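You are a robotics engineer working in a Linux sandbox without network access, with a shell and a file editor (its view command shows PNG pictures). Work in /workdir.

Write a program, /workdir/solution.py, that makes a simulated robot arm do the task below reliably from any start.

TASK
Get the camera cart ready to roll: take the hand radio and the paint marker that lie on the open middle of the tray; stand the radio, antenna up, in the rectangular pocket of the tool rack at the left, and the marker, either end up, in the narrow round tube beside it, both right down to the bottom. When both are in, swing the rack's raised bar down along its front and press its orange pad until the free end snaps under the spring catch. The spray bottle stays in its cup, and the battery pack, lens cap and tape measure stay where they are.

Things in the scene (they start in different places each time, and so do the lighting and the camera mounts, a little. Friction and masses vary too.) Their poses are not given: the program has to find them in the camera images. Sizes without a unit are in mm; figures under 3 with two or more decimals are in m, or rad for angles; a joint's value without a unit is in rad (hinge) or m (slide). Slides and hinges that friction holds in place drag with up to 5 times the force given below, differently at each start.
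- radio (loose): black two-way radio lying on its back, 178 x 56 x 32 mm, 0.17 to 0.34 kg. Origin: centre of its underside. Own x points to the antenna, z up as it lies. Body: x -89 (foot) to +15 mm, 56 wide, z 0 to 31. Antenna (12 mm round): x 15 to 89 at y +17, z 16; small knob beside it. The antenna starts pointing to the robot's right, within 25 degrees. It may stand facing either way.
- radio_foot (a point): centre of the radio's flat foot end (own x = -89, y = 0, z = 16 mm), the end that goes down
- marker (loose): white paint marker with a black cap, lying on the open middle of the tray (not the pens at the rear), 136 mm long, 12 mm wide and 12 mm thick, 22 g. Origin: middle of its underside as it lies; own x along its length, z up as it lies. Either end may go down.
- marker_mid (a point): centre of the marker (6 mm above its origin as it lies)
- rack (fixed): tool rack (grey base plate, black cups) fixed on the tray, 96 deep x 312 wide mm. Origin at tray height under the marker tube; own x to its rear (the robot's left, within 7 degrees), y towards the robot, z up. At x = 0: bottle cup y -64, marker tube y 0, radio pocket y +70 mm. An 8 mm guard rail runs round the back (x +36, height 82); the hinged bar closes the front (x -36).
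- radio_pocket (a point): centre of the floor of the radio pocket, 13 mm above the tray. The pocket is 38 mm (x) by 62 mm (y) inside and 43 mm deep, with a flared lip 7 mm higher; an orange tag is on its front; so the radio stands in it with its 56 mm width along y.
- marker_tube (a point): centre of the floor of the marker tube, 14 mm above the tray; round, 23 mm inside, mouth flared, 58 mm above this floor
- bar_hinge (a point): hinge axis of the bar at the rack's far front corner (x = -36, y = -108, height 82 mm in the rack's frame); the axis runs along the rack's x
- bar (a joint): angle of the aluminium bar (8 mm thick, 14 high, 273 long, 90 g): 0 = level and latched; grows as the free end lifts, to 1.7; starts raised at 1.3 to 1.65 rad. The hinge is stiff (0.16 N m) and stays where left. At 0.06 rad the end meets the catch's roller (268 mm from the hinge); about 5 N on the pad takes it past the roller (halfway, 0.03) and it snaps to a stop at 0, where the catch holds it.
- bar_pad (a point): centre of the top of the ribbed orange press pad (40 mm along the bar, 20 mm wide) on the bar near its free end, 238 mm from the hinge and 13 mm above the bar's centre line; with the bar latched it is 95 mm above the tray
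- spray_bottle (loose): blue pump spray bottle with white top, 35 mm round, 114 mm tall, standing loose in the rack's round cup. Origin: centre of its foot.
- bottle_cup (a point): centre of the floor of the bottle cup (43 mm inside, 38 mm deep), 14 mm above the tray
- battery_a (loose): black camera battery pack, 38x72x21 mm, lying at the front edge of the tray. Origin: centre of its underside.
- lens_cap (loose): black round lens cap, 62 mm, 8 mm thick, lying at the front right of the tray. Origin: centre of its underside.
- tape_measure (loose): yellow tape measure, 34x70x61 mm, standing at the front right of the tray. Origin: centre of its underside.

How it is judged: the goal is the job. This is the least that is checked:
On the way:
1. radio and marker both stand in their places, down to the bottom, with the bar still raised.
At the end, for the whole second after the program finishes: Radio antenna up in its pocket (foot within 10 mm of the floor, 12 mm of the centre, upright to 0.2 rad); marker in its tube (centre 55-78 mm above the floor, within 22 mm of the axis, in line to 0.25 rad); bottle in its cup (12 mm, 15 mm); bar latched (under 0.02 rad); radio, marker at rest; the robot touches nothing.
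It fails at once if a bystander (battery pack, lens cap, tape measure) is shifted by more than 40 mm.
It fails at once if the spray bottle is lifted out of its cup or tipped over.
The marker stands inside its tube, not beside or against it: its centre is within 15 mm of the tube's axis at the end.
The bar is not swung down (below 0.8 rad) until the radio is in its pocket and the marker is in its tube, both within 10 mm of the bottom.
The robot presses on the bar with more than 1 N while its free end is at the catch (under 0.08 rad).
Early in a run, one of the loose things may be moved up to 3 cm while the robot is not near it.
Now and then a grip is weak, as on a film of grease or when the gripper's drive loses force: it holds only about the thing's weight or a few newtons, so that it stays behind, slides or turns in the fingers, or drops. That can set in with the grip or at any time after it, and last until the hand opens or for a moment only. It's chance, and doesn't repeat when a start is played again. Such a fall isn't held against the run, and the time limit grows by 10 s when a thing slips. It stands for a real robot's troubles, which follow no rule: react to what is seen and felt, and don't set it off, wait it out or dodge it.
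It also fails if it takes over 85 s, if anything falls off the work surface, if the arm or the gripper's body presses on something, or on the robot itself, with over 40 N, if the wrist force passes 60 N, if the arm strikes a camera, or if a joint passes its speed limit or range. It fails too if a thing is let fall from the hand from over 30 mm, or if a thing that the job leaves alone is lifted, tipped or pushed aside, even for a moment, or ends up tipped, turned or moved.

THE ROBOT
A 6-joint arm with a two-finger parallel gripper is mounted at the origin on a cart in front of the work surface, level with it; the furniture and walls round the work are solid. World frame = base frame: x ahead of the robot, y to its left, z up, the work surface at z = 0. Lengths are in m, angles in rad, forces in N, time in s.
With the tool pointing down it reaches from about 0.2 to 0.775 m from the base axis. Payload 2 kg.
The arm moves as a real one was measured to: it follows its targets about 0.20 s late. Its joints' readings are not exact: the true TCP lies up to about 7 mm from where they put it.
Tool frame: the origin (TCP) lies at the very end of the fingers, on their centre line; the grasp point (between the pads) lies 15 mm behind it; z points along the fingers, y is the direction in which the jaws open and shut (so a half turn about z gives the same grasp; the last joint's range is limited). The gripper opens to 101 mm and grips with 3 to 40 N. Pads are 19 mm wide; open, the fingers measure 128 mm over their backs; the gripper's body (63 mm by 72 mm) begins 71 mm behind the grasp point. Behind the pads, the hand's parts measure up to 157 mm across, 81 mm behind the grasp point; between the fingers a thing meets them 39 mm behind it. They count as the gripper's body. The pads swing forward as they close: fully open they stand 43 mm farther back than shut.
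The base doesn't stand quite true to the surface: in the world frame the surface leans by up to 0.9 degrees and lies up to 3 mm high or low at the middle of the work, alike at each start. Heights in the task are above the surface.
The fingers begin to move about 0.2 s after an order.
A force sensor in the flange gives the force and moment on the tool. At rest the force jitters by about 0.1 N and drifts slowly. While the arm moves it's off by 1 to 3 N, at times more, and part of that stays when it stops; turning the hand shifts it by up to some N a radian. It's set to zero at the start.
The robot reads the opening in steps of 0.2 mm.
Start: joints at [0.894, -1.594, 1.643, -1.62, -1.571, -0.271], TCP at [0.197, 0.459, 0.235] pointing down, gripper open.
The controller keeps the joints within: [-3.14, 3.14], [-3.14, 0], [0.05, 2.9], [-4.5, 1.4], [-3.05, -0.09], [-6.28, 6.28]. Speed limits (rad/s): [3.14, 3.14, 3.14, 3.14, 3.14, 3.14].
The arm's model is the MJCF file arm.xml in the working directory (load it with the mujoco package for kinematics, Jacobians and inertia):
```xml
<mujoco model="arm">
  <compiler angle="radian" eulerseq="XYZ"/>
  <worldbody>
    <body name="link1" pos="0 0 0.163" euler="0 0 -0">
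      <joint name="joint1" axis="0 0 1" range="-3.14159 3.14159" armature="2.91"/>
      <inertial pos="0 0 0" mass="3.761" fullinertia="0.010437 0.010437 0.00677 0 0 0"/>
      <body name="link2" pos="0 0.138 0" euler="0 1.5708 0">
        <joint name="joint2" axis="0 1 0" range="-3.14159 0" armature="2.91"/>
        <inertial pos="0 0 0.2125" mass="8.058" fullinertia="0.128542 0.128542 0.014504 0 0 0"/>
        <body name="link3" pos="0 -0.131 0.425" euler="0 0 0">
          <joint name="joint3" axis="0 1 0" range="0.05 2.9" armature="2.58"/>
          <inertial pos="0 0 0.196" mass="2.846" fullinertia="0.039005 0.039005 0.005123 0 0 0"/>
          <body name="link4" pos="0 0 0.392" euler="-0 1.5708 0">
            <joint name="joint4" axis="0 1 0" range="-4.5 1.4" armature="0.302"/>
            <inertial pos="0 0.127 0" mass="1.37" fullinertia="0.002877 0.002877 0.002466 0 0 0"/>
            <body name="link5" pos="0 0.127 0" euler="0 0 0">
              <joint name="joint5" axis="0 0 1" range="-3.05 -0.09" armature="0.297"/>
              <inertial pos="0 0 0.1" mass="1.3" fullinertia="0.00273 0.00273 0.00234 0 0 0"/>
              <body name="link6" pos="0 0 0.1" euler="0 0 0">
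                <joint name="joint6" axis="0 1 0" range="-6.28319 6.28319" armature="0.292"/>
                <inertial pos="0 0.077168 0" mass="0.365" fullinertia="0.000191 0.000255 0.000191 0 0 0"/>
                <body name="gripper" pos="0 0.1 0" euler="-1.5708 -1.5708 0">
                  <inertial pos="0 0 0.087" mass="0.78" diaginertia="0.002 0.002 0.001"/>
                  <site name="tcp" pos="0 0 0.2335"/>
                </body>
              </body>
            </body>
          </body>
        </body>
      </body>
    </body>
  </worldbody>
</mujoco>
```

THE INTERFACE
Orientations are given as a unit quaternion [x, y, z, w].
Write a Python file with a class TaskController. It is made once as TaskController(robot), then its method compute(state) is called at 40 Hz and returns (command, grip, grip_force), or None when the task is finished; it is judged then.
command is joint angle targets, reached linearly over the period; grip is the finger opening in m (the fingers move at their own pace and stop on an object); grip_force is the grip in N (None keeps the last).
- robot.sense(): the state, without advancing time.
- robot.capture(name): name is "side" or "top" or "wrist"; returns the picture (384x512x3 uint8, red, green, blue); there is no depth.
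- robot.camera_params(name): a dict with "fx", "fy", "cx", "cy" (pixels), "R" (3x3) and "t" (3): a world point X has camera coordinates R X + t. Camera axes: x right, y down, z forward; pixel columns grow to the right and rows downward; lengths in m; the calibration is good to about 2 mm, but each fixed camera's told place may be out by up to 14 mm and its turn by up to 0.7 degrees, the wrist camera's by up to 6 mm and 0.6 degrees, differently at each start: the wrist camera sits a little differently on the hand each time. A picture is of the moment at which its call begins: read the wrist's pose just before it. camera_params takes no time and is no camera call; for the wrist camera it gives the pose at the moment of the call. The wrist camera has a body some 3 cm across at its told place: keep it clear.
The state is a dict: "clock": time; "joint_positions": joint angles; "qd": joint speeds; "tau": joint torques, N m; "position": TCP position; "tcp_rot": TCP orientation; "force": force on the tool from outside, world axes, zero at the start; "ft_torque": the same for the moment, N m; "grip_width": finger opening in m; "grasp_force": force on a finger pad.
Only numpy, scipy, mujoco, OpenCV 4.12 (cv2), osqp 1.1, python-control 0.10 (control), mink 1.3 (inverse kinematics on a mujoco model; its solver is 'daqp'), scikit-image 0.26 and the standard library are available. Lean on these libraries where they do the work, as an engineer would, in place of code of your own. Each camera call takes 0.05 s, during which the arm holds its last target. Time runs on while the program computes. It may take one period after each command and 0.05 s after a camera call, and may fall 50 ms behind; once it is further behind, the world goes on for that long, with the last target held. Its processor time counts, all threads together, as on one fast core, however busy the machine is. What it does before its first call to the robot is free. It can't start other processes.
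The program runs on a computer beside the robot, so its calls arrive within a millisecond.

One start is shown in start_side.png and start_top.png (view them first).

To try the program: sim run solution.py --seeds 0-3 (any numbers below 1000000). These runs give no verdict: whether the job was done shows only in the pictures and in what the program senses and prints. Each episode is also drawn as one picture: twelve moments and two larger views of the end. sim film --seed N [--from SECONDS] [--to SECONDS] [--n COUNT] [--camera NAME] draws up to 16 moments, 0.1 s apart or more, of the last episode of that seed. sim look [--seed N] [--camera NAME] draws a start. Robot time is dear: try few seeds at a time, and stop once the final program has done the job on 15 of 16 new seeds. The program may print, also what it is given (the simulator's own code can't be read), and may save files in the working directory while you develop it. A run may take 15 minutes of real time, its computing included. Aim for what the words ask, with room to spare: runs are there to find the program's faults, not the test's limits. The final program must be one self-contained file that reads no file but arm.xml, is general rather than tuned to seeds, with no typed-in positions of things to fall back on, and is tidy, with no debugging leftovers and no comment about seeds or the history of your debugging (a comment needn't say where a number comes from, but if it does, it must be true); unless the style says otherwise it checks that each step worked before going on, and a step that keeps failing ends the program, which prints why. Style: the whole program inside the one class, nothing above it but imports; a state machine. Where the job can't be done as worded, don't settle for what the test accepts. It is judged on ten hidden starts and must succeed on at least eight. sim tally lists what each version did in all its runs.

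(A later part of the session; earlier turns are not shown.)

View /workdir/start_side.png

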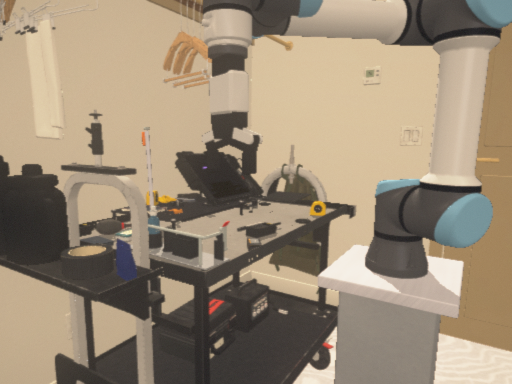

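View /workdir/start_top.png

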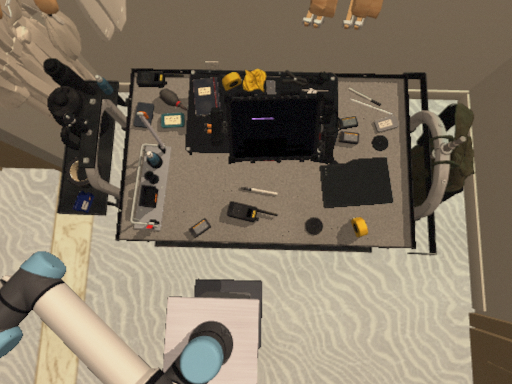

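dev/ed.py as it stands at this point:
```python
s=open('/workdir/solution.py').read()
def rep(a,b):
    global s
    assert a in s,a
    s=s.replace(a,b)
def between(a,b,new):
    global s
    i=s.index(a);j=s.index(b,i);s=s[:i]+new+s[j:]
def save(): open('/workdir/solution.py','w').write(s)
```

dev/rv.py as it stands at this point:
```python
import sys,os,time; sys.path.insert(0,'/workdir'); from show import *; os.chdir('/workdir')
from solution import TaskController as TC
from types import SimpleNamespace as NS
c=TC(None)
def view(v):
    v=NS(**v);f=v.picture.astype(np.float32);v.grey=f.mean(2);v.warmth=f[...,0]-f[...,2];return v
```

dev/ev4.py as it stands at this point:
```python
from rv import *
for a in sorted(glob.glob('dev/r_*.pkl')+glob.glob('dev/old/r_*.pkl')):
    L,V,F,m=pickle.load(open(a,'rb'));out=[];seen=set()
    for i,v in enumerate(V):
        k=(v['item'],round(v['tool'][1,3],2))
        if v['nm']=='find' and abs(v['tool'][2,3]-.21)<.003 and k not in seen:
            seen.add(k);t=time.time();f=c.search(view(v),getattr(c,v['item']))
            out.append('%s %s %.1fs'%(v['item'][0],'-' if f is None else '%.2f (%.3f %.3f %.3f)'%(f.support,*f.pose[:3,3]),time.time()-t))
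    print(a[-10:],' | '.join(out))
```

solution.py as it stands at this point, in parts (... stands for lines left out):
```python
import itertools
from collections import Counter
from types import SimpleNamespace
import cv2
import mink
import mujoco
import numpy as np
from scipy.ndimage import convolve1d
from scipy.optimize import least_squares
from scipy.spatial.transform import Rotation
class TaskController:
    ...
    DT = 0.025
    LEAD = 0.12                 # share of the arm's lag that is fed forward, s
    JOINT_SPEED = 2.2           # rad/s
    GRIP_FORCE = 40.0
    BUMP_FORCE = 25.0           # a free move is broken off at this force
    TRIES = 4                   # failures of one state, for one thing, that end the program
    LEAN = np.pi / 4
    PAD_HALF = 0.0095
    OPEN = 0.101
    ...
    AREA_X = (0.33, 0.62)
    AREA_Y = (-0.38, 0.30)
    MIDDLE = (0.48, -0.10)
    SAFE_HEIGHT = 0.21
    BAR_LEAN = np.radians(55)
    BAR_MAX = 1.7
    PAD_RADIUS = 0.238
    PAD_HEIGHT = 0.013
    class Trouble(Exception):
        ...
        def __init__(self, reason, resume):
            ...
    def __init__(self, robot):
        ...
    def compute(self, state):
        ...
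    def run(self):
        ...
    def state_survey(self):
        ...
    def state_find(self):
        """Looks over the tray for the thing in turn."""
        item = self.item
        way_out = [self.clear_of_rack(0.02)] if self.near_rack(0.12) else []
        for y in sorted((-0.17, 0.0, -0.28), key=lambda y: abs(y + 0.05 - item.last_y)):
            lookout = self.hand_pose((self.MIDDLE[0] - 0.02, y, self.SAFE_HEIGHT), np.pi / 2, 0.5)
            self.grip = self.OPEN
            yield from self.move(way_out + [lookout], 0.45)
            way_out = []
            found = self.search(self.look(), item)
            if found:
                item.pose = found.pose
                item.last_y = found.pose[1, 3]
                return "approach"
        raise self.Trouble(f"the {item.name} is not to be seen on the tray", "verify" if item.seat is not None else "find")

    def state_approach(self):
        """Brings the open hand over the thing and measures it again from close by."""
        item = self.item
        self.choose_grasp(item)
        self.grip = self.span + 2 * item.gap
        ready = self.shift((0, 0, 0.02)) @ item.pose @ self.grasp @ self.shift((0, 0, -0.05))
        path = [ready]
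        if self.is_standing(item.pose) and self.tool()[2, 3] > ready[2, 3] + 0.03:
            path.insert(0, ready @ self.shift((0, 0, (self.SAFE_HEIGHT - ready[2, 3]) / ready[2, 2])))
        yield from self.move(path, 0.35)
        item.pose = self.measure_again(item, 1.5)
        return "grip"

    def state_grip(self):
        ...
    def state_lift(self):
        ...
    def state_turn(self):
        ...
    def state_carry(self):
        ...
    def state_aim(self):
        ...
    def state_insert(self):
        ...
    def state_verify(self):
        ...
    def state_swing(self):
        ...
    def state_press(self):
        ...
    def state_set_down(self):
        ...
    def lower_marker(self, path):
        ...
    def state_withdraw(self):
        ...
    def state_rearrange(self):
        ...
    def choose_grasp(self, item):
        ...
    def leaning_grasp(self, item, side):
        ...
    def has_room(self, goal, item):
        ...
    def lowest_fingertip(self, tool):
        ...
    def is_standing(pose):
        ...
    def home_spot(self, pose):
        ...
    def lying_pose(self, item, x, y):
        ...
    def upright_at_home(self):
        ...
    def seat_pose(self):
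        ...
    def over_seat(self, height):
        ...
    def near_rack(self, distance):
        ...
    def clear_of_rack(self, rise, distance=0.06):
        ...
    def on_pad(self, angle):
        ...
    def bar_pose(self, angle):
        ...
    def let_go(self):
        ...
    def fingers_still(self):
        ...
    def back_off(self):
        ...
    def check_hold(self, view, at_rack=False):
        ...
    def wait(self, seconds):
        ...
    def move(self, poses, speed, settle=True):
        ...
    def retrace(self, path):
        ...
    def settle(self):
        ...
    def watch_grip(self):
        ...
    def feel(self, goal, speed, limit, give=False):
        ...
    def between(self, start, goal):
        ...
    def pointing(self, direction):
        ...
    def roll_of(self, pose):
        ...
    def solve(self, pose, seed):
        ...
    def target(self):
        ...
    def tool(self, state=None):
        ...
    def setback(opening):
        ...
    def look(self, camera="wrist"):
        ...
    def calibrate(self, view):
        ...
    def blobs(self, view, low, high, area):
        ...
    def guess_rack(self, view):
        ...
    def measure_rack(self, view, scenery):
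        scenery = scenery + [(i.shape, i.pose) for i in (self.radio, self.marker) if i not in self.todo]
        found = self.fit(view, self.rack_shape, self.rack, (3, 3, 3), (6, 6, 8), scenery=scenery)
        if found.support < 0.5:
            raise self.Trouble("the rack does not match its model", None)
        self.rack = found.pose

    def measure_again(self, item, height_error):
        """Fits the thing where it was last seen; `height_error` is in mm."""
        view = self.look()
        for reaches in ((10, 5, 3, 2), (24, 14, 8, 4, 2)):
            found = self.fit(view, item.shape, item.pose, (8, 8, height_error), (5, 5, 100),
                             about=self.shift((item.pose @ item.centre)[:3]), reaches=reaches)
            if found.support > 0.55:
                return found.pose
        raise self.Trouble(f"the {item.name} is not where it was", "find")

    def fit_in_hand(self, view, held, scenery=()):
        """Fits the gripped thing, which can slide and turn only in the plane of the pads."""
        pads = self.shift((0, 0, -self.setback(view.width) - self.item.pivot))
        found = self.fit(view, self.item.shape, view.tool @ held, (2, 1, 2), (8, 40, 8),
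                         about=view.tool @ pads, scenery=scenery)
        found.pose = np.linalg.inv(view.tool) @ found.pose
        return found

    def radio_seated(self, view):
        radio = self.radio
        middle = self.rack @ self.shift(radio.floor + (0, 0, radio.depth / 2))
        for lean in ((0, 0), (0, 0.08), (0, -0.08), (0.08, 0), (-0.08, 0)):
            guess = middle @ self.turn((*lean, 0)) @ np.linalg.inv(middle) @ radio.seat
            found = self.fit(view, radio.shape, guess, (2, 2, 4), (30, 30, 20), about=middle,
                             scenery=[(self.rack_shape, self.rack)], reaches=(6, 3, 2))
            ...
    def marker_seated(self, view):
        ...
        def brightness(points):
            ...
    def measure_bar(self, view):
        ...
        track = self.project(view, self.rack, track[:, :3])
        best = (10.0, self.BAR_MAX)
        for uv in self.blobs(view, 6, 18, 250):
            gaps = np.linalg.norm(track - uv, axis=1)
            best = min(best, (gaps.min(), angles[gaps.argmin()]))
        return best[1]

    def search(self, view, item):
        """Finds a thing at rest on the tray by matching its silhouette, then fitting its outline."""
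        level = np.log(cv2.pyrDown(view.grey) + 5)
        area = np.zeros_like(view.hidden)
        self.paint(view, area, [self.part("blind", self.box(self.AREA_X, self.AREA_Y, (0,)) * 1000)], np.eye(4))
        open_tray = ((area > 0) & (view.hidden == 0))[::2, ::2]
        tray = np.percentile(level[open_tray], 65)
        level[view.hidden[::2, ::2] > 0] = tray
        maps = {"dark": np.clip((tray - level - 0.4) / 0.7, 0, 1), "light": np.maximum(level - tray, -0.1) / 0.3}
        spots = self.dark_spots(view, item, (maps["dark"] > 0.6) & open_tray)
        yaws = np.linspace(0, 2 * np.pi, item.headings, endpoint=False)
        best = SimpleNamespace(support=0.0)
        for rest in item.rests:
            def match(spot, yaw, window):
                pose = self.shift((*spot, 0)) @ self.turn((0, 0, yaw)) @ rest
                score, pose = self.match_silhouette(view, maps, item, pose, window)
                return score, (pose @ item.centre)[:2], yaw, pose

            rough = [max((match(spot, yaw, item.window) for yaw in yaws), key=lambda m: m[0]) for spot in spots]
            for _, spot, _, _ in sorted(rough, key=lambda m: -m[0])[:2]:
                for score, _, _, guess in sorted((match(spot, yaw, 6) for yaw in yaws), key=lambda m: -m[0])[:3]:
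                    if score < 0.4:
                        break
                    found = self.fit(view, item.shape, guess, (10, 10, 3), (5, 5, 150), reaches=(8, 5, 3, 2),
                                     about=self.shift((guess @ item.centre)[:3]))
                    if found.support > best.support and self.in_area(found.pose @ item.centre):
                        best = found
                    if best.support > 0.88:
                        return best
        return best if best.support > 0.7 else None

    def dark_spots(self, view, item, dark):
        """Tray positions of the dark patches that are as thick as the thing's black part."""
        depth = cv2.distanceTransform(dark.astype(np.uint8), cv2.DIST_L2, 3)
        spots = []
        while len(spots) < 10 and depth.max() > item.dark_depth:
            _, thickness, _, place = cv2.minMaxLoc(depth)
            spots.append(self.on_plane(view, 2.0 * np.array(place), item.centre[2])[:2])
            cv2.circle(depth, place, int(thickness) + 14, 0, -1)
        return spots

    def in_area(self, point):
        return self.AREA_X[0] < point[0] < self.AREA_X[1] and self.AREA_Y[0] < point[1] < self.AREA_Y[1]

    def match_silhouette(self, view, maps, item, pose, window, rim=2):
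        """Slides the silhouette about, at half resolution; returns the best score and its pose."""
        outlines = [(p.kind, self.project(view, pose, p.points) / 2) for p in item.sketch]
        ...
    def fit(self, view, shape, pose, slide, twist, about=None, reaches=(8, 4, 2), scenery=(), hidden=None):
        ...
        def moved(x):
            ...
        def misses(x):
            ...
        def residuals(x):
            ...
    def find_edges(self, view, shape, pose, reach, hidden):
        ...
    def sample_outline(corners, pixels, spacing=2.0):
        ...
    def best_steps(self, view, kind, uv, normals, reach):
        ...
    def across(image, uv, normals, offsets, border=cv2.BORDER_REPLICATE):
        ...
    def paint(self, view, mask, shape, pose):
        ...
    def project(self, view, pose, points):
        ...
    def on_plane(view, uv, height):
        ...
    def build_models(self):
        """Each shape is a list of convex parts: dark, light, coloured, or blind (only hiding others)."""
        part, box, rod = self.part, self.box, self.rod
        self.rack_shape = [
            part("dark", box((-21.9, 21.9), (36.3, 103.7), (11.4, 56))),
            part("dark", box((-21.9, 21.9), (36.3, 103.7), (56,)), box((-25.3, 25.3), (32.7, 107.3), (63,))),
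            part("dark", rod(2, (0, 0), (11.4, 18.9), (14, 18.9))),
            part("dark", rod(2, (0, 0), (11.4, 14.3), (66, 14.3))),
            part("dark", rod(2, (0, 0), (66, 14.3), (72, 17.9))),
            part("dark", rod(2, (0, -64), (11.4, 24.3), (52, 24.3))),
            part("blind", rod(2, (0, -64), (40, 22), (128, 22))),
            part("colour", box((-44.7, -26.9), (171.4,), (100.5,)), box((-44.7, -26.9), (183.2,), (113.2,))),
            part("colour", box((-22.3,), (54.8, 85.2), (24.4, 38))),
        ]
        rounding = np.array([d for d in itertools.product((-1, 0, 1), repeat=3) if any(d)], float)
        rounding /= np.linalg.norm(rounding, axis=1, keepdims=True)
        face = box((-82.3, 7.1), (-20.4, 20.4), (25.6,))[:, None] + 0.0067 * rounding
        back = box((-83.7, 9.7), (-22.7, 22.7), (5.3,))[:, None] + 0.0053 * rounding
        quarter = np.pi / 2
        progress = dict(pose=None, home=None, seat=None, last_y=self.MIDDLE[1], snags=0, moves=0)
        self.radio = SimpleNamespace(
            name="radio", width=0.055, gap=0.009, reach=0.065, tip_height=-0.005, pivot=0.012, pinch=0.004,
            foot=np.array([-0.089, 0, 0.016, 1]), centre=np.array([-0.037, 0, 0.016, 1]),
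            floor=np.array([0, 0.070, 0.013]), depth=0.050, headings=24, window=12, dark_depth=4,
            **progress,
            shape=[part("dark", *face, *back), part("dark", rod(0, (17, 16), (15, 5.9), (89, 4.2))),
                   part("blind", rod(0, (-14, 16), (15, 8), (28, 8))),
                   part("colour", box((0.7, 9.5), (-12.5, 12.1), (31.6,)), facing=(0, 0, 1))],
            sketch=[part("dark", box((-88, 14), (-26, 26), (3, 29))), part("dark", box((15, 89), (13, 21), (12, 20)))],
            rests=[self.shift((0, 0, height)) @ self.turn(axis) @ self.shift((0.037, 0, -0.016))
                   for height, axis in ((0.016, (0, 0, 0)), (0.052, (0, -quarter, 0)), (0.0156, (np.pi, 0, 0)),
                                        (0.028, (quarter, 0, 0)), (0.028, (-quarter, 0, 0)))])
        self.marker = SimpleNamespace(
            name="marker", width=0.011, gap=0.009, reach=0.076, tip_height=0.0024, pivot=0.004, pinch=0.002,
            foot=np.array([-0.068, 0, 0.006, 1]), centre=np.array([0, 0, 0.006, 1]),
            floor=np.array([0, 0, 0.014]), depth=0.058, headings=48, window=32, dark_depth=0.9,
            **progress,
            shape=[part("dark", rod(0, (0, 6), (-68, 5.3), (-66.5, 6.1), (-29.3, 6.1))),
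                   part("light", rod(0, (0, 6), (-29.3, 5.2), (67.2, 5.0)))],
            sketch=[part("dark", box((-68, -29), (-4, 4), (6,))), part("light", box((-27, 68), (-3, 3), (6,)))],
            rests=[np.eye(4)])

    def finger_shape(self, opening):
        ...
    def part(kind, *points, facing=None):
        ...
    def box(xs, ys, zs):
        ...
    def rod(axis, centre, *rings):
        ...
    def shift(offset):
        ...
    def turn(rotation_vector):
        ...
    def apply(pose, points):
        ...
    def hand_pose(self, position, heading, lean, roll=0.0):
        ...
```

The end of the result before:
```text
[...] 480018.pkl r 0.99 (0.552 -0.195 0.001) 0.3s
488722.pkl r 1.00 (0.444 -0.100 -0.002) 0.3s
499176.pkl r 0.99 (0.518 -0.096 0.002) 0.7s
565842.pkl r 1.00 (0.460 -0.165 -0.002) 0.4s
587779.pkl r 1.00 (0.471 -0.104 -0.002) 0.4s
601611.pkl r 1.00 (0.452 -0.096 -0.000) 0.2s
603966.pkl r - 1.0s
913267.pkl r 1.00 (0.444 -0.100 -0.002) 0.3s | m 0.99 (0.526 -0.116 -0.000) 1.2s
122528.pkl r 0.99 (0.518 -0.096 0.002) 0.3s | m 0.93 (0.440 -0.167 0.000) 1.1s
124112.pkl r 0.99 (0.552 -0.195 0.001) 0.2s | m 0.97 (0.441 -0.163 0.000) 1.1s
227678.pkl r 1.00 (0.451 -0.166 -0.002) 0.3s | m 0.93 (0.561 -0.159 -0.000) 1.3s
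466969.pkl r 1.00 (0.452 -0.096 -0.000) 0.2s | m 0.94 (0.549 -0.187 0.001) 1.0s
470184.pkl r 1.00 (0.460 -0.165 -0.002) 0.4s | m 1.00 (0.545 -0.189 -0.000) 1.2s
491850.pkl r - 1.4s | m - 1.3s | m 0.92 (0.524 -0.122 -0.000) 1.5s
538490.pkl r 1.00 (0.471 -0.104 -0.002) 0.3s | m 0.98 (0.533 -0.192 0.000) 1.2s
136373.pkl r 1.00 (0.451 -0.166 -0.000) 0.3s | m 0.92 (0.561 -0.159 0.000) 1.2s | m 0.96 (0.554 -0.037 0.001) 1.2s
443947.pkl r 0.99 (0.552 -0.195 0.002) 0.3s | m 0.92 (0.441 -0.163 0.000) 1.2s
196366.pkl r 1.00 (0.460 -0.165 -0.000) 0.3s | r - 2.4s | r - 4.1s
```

```bash
cd /workdir/dev; python - <<'E'
from ed import *
between("    def search(","    def in_area",'''    def search(self, view, item):
        """Finds a thing at rest on the tray by matching its silhouette, then fitting its outline."""
        level = np.log(cv2.pyrDown(view.grey) + 5)
        tray = np.percentile(level[20:110, 80:180], 65)
        level[view.hidden[::2, ::2] > 0] = tray
        maps = {"dark": np.clip((tray - level - 0.4) / 0.7, 0, 1), "light": np.maximum(level - tray, -0.1) / 0.3}
        spots = [spot for spot in itertools.product(np.linspace(self.AREA_X[0] + 0.05, self.AREA_X[1] - 0.05, 3),
                                                    np.arange(self.AREA_Y[0] + 0.05, self.AREA_Y[1], 0.1))
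                 if self.in_picture(view, (*spot, 0))]
        yaws = sorted(np.linspace(0, 2 * np.pi, item.headings, endpoint=False), key=np.sin)
        usual = yaws[:item.headings // 5]       # the headings nearest the robot's right are tried first
        best = SimpleNamespace(support=0.0)
        for rest, headings in [(item.rests[0], usual)] + [(rest, yaws) for rest in item.rests]:
            rough = [match for spot in spots for match in self.best_matches(view, maps, item, rest, spot, headings, 24)[:1]]
            for _, pose in sorted(rough, key=lambda match: -match[0])[:3]:
                for _, guess in self.best_matches(view, maps, item, rest, (pose @ item.centre)[:2], headings, 6)[:3]:
                    found = self.fit(view, item.shape, guess, (10, 10, 3), (5, 5, 150), reaches=(8, 5, 3, 2),
                                     about=self.shift((guess @ item.centre)[:3]))
                    best = max(best, found, key=lambda fit: fit.support)
                    if best.support > 0.85:
                        return best
        return best if best.support > 0.7 else None

    def best_matches(self, view, maps, item, rest, spot, yaws, window):
        """Plausible poses near a spot on the tray, each with its score, the best first."""
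        matches = [self.match_silhouette(view, maps, item, self.shift((*spot, 0)) @ self.turn((0, 0, yaw)) @ rest, window)
                   for yaw in yaws]
        return sorted((match for match in matches if match[0] > 0.35 and self.in_area(match[1] @ item.centre)),
                      key=lambda match: -match[0])

    def in_picture(self, view, point):
        u, v = self.project(view, np.eye(4), np.array([point]))[0]
        return 0 < u < 512 and -20 < v < 300

''')
rep("headings=24, window=12, dark_depth=4,\n            **progress","headings=25, **progress")
rep("headings=48, window=32, dark_depth=0.9,\n            **progress","headings=45, **progress")
rep("return self.AREA_X[0] < point[0]","return self.AREA_X[0] + 0.015 < point[0]")
save()
E
OMP_NUM_THREADS=1 python ev4.py; python - <<'E'
from rv import *
L,V,F,m=rl('196366');FF=[];f0=c.fit
for i in (9,10):
    def fit(v,sh,p,*a,**k):
        f=f0(v,sh,p,*a,**k);FF.append((i,[vars(x) for x in sh],p,f.pose,f.support));return f
    c.fit=fit;c.radio.rests=c.radio.rests[1:2] if i==9 else c.radio.rests;c.search(view(V[i]),c.radio)
draw(V,FF,[9,10],cols=2,sc=2)
E
```

View /tmp/t.png

```text
905012.pkl r 0.99 (0.539 -0.137 0.001) 0.3s
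080549.pkl 
447971.pkl r 0.99 (0.539 -0.137 0.000) 0.2s | m 0.99 (0.452 -0.112 -0.000) 0.3s
667805.pkl r 1.00 (0.447 -0.222 -0.001) 0.3s | r 1.00 (0.437 -0.241 -0.000) 0.3s | m 1.00 (0.537 -0.122 0.000) 0.3s
681214.pkl r 0.96 (0.553 -0.207 0.001) 0.3s | m 1.00 (0.444 -0.104 -0.000) 0.3s | m - 1.3s | m - 1.0s
789399.pkl r 0.99 (0.557 -0.111 -0.001) 0.3s | m 0.98 (0.439 -0.096 -0.000) 0.3s
859675.pkl r 0.93 (0.538 -0.148 -0.001) 0.3s | m - 1.4s | m 0.99 (0.447 -0.211 -0.000) 0.3s
861794.pkl r 1.00 (0.452 -0.155 -0.002) 0.3s | m 1.00 (0.538 -0.122 -0.000) 0.3s
862567.pkl r 1.00 (0.531 -0.097 -0.000) 0.3s | m 1.00 (0.449 -0.210 0.001) 0.4s
473645.pkl r 1.00 (0.451 -0.166 -0.002) 0.3s
480018.pkl r 0.99 (0.552 -0.195 0.001) 0.3s
488722.pkl r 1.00 (0.444 -0.100 -0.002) 0.3s
499176.pkl r 0.99 (0.518 -0.096 0.002) 0.3s
565842.pkl r 1.00 (0.460 -0.165 -0.002) 0.3s
587779.pkl r 1.00 (0.471 -0.104 -0.002) 0.3s
601611.pkl r 1.00 (0.452 -0.096 -0.000) 0.3s
603966.pkl r 0.94 (0.445 -0.151 0.001) 0.3s
913267.pkl r 1.00 (0.444 -0.100 -0.002) 0.3s | m 0.99 (0.526 -0.116 -0.000) 0.3s
122528.pkl r 0.99 (0.518 -0.096 0.002) 0.3s | m 0.93 (0.440 -0.167 0.000) 0.3s
124112.pkl r 0.99 (0.552 -0.195 0.001) 0.3s | m 0.97 (0.441 -0.163 -0.000) 0.3s
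227678.pkl r 1.00 (0.451 -0.166 -0.002) 0.3s | m 0.93 (0.561 -0.159 -0.000) 0.3s
466969.pkl r 1.00 (0.452 -0.096 -0.000) 0.3s | m 0.94 (0.549 -0.187 0.001) 0.3s
470184.pkl r 1.00 (0.460 -0.165 -0.002) 0.3s | m 0.99 (0.545 -0.189 -0.000) 0.3s
491850.pkl r 0.94 (0.445 -0.151 0.001) 0.3s | m - 1.5s | m 0.92 (0.524 -0.122 -0.001) 0.3s
538490.pkl r 1.00 (0.471 -0.104 -0.002) 0.3s | m 0.98 (0.533 -0.192 0.000) 0.3s
136373.pkl r 1.00 (0.451 -0.166 -0.000) 0.3s | m 0.93 (0.561 -0.159 0.000) 0.3s | m 0.96 (0.554 -0.037 0.001) 1.4s
443947.pkl r 0.99 (0.552 -0.195 0.002) 0.4s | m 0.92 (0.441 -0.163 0.000) 0.4s
196366.pkl r 1.00 (0.460 -0.165 -0.000) 0.3s | r - 9.7s | r - 10.3s
9 find radio 4 sup 0.66 pos [ 0.4605 -0.1664  0.0867] d [-2.3  0.6 -1.8] [ 0.5  0.  -0. ]
9 find radio 4 sup 0.61 pos [ 0.4594 -0.1635  0.0875] d [-1.5  2.8  1. ] [6.9 0.1 0. ]
9 find radio 4 sup 0.66 pos [ 0.4608 -0.1664  0.0867] d [-2.3 -3.4  0.9] [-13.5  -0.   -0. ]
9 find radio 4 sup 0.74 pos [ 0.4668 -0.1352  0.0868] d [-2.2 -2.6 -0.2] [-6.4 -0.  -0. ]
9 find radio 4 sup 0.65 pos [ 0.4605 -0.1664  0.0868] d [-2.2  0.2  0.5] [ 0.5  0.  -0. ]
9 find radio 4 sup 0.74 pos [ 0.4669 -0.1352  0.0868] d [-2.2  0.7  1.9] [ 7.8 -0.  -0. ]
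10 find radio 4 sup 0.35 pos [ 0.4606 -0.1643  0.0869] d [-2.1  0.5  1.9] [1.2 0.  0. ]
10 find radio 4 sup 0.33 pos [ 0.4613 -0.1643  0.0867] d [-2.3 -2.5 -0.4] [-10.6   0.    0. ]
10 find radio 4 sup 0.42 pos [ 0.4602 -0.1643  0.087 ] d [-2.   3.6  2.3] [14.4  0.  -0. ]
10 find radio 4 sup 0.09 pos [ 0.4191 -0.3498  0.0891] d [ 0.1 -0.6 -2.4] [-5.7  0.   0. ]
10 find radio 4 sup 0.05 pos [ 0.4147 -0.3544  0.089 ] d [ 0.  -0.7 -6.3] [-6.  0.  0.]
10 find radio 4 sup 0.00 pos [ 0.4087 -0.3434  0.089 ] d [0. 0. 0.] [0. 0. 0.]
10 find radio 4 sup 0.09 pos [ 0.4193 -0.3497  0.0891] d [ 0.1 -0.2 -2.1] [-5.5  0.   0. ]
10 find radio 4 sup 0.44 pos [ 0.4055 -0.3538  0.0891] d [ 0.1 -7.5 -7.2] [-0.5  0.   0. ]
10 find radio 4 sup 0.48 pos [ 0.4033 -0.3544  0.0891] d [  0.1  -0.9 -11.1] [ 2.3 -0.  -0. ]
10 find radio 4 sup 0.35 pos [ 0.4606 -0.1643  0.0869] d [-2.1  0.5  1.9] [1.2 0.  0. ]
10 find radio 4 sup 0.48 pos [ 0.4655 -0.1336  0.0866] d [-2.4 -1.7 -0.9] [-5.4  0.   0.1]
10 find radio 4 sup 0.33 pos [ 0.4613 -0.1643  0.0867] d [-2.3 -2.5 -0.4] [-10.6   0.    0. ]
10 find radio 4 sup 0.09 pos [ 0.4191 -0.3498  0.0891] d [ 0.1 -0.6 -2.4] [-5.7  0.   0. ]
10 find radio 4 sup 0.05 pos [ 0.4147 -0.3544  0.089 ] d [ 0.  -0.7 -6.3] [-6.  0.  0.]
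10 find radio 4 sup 0.00 pos [ 0.4087 -0.3434  0.089 ] d [0. 0. 0.] [0. 0. 0.]
10 find radio 4 sup 0.10 pos [ 0.4189 -0.35    0.089 ] d [ 0.   1.4 -3. ] [-6.  0.  0.]
10 find radio 4 sup 0.55 pos [ 0.4273 -0.3364  0.0889] d [ -0.1 -11.1   4.2] [-5.1  0.   0. ]
10 find radio 4 sup 0.44 pos [ 0.4055 -0.3538  0.0891] d [ 0.1 -7.5 -7.2] [-0.5  0.   0. ]
```

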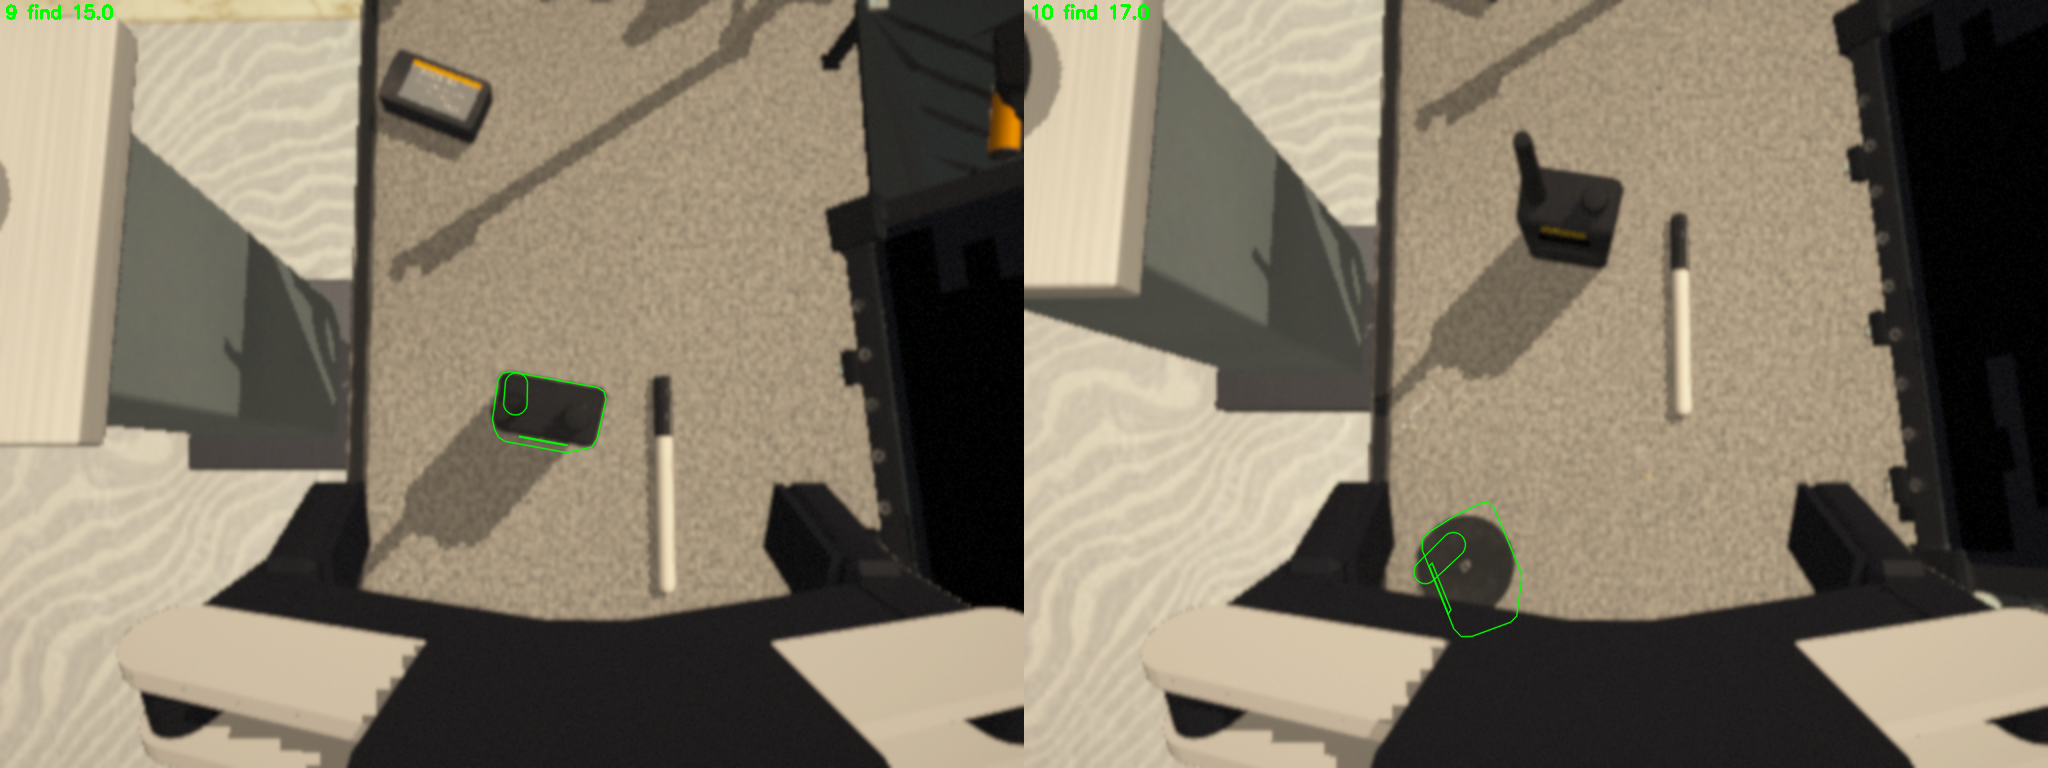

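```bash
cd /workdir/dev; python - <<'E'
from ed import *
between("        best = SimpleNamespace(support=0.0)\n        for rest, headings","    def best_matches",'''        best = SimpleNamespace(support=0.0)
        for rests, coarse, fine in ((item.rests[:1], usual, usual), (item.rests, around[::2], around)):
            matches = []
            for rest in rests:
                rough = [m for spot in spots for m in self.best_matches(view, maps, item, rest, spot, coarse, 24)[:1]]
                for _, pose in sorted(rough, key=lambda m: -m[0])[:2]:
                    matches += self.best_matches(view, maps, item, rest, (pose @ item.centre)[:2], fine, 6)[:2]
            for _, guess in sorted(matches, key=lambda m: -m[0])[:4 + len(rests)]:
                best = max(best, self.fit_resting(view, item, guess, 3, (8, 5, 3, 2)), key=lambda f: f.support)
                if best.support > 0.88:
                    return best
        return best if best.support > 0.75 else None

''')
between("        yaws = sorted(np.linspace","        best = Simple",'''        around = np.linspace(0, 2 * np.pi, item.headings, endpoint=False)
        usual = sorted(around, key=np.sin)[:item.headings // 5]     # headings towards the robot's right
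''')
between("    def measure_again(","    def fit_in_hand",'''    def measure_again(self, item, height_error):
        """Fits the thing where it was last seen; a standing radio may be facing either way."""
        view = self.look()
        guesses = [item.pose]
        if self.is_standing(item.pose):
            guesses.append(item.pose @ self.shift(item.centre[:3]) @ self.turn((np.pi, 0, 0)) @ self.shift(-item.centre[:3]))
        for reaches in ((10, 5, 3, 2), (24, 14, 8, 4, 2)):
            found = max((self.fit_resting(view, item, guess, height_error, reaches) for guess in guesses),
                        key=lambda f: f.support)
            if found.support > 0.55:
                return found.pose
        raise self.Trouble(f"the {item.name} is not where it was", "find")

    def fit_resting(self, view, item, guess, height_error, reaches):
        """Fits a thing that rests on the tray; `height_error` is in mm."""
        tilt = 5 if abs(guess[2, 2]) > 0.8 else 50
        return self.fit(view, item.shape, guess, (10, 10, height_error), (tilt, tilt, 120),
                        about=self.shift((guess @ item.centre)[:3]), reaches=reaches)

''')
rep("(0.052, (0, -quarter, 0))","(0.052, (0, -quarter - 0.08, 0))")
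rep('''        item.pose = self.measure_again(item, 1.5)
''','''        item.pose = self.measure_again(item, 1.5)
        if self.is_standing(item.pose):
            self.choose_grasp(item)
''')
save()
E
sed -i "s/k=(v\['item'\],round(v\['tool'\]\[1,3\],2))/k=(v['item'],round(v['tool'][1,3],2),v['t']>10)/" ev4.py; OMP_NUM_THREADS=1 python ev4.py | tail -9; python - <<'E'
from rv import *
L,V,F,m=rl('196366');FF=[];f0=c.fit
for i in (9,10,8):
    def fit(v,sh,p,*a,**k):
        f=f0(v,sh,p,*a,**k);FF.append((i,[vars(x) for x in sh],p,f.pose,f.support));return f
    c.fit=fit
    if i!=8: f=c.search(view(V[i]),c.radio);print(f and f.pose)
    else:
        c.look=lambda:view(V[8]);c.radio.pose=[f for f in F if f[0]==8][0][2];print(c.measure_again(c.radio,1.5))
draw(V,FF,[8,9,10],cols=3,sc=1.3)
E
```

View /tmp/t.png

```text
124112.pkl r 0.99 (0.552 -0.195 0.001) 0.3s | m 0.97 (0.441 -0.163 -0.000) 0.4s
227678.pkl r 1.00 (0.451 -0.166 -0.002) 0.3s | r 1.00 (0.448 -0.168 -0.001) 0.3s | m 0.93 (0.561 -0.159 -0.000) 0.3s
466969.pkl r 1.00 (0.452 -0.096 -0.000) 0.3s | m 0.94 (0.549 -0.187 0.001) 0.3s
470184.pkl r 1.00 (0.460 -0.165 -0.002) 0.3s | m 1.00 (0.545 -0.189 -0.000) 0.3s
491850.pkl r 0.94 (0.445 -0.151 0.001) 0.3s | m - 0.9s | m 0.97 (0.524 -0.122 -0.001) 0.3s
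538490.pkl r 1.00 (0.471 -0.104 -0.002) 0.3s | m 0.97 (0.533 -0.192 0.000) 0.4s
136373.pkl r 1.00 (0.451 -0.166 -0.000) 0.3s | m 0.93 (0.561 -0.159 0.000) 0.3s | m - 0.7s
443947.pkl r 0.99 (0.552 -0.195 0.002) 0.2s | r 1.00 (0.531 -0.090 0.035) 2.0s | m 0.92 (0.441 -0.163 0.000) 0.3s
196366.pkl r 1.00 (0.460 -0.165 -0.000) 0.2s | r 1.00 (0.467 -0.134 0.087) 1.8s | r 1.00 (0.466 -0.133 0.089) 2.3s | r - 3.7s
[[-0.0189 -0.9843 -0.1754  0.4673]
 [-0.1158  0.1764 -0.9775 -0.1339]
 [ 0.9931  0.0019 -0.1173  0.087 ]
 [ 0.      0.      0.      1.    ]]
[[-0.0716 -0.9841 -0.1626  0.4657]
 [-0.1479  0.1717 -0.974  -0.1334]
 [ 0.9864 -0.0457 -0.1579  0.0895]
 [ 0.      0.      0.      1.    ]]
[[-0.069  -0.9808 -0.1823  0.4658]
 [-0.1291  0.19   -0.9733 -0.1319]
 [ 0.9892 -0.0437 -0.1398  0.0902]
 [ 0.      0.      0.      1.    ]]
8 approach radio 4 sup 0.99 pos [ 0.4658 -0.1319  0.0902] d [ 1.6 -3.8 19.5] [-4.7 -8.   1.3]
8 approach radio 4 sup 0.75 pos [ 0.4606 -0.1598  0.0865] d [ -2.1   1.6 -15.7] [-5.3  6.3 -1.4]
9 find radio 4 sup 1.00 pos [ 0.4673 -0.1339  0.087 ] d [-3.1 -3.2  0.4] [-6.5 -2.2  0.5]
10 find radio 4 sup 0.04 pos [ 0.4688 -0.1543 -0.0001] d [ 1.1 -4.2 -0.1] [  0.   -0.  -10.1]
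10 find radio 4 sup 0.04 pos [ 0.4686 -0.1544  0.0001] d [-1.  -4.4  0.1] [  0.    0.  -10.2]
10 find radio 4 sup 0.04 pos [ 0.4769 -0.1473 -0.0006] d [-3.3 -0.2 -0.6] [ 0.  -0.  -2.5]
10 find radio 4 sup 0.04 pos [ 0.4768 -0.1471 -0.0009] d [-1.5 -0.7 -0.9] [ 0.  -0.  -2.8]
10 find radio 4 sup 1.00 pos [ 0.4657 -0.1334  0.0895] d [-0.6 -2.2  1. ] [-5.9 -4.4  3.3]
```

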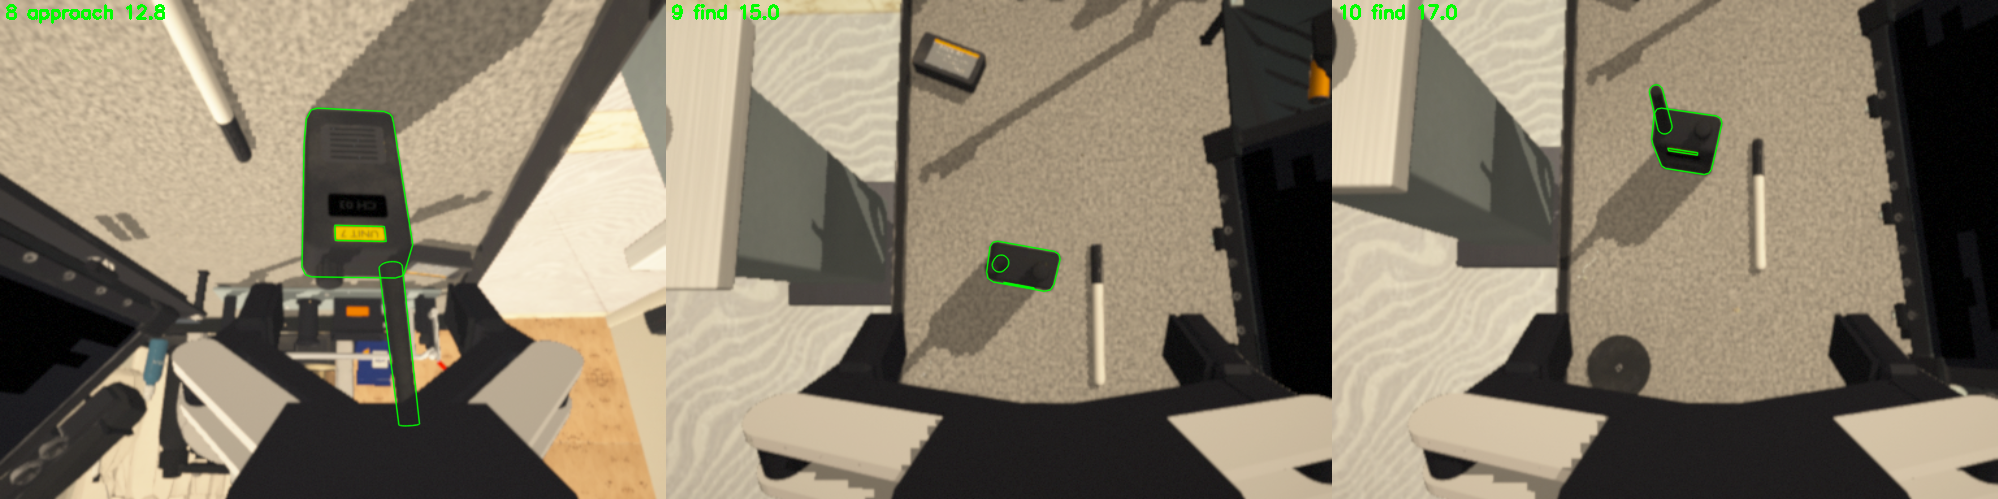

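```bash
cd /workdir/dev; python - <<'E'
from ed import *
rep("around[::2]","around[::item.stride]")
rep("headings=25, **progress","headings=25, stride=2, **progress")
rep("headings=45, **progress","headings=45, stride=1, **progress")
rep("(0.052, (0, -quarter - 0.08, 0))","(0.052, (0, -quarter - 0.12, 0))")
rep("(-0.17, 0.0, -0.28)","(-0.20, -0.02, -0.30)")
save()
E
python - <<'E'
from rv import *
ims=[]
for a in ('491850','859675'):
    L,V,F,m=pickle.load(open(glob.glob('dev/old/r_*%s.pkl'%a)[0],'rb'));f0=TC.fit
    i=[i for i,v in enumerate(V) if v['nm']=='find' and v['item']=='marker'][0]
    def fit(v,sh,p,*a,**k):
        f=f0(c,v,sh,p,*a,**k);print(f.pose[:3,3],f.support);return f
    c.fit=fit;print(c.search(view(V[i]),c.marker));ims.append(V[i]['picture'])
sheet(ims,2,sc=1.8)
E
```

View /tmp/t.png

```text
None
None
```

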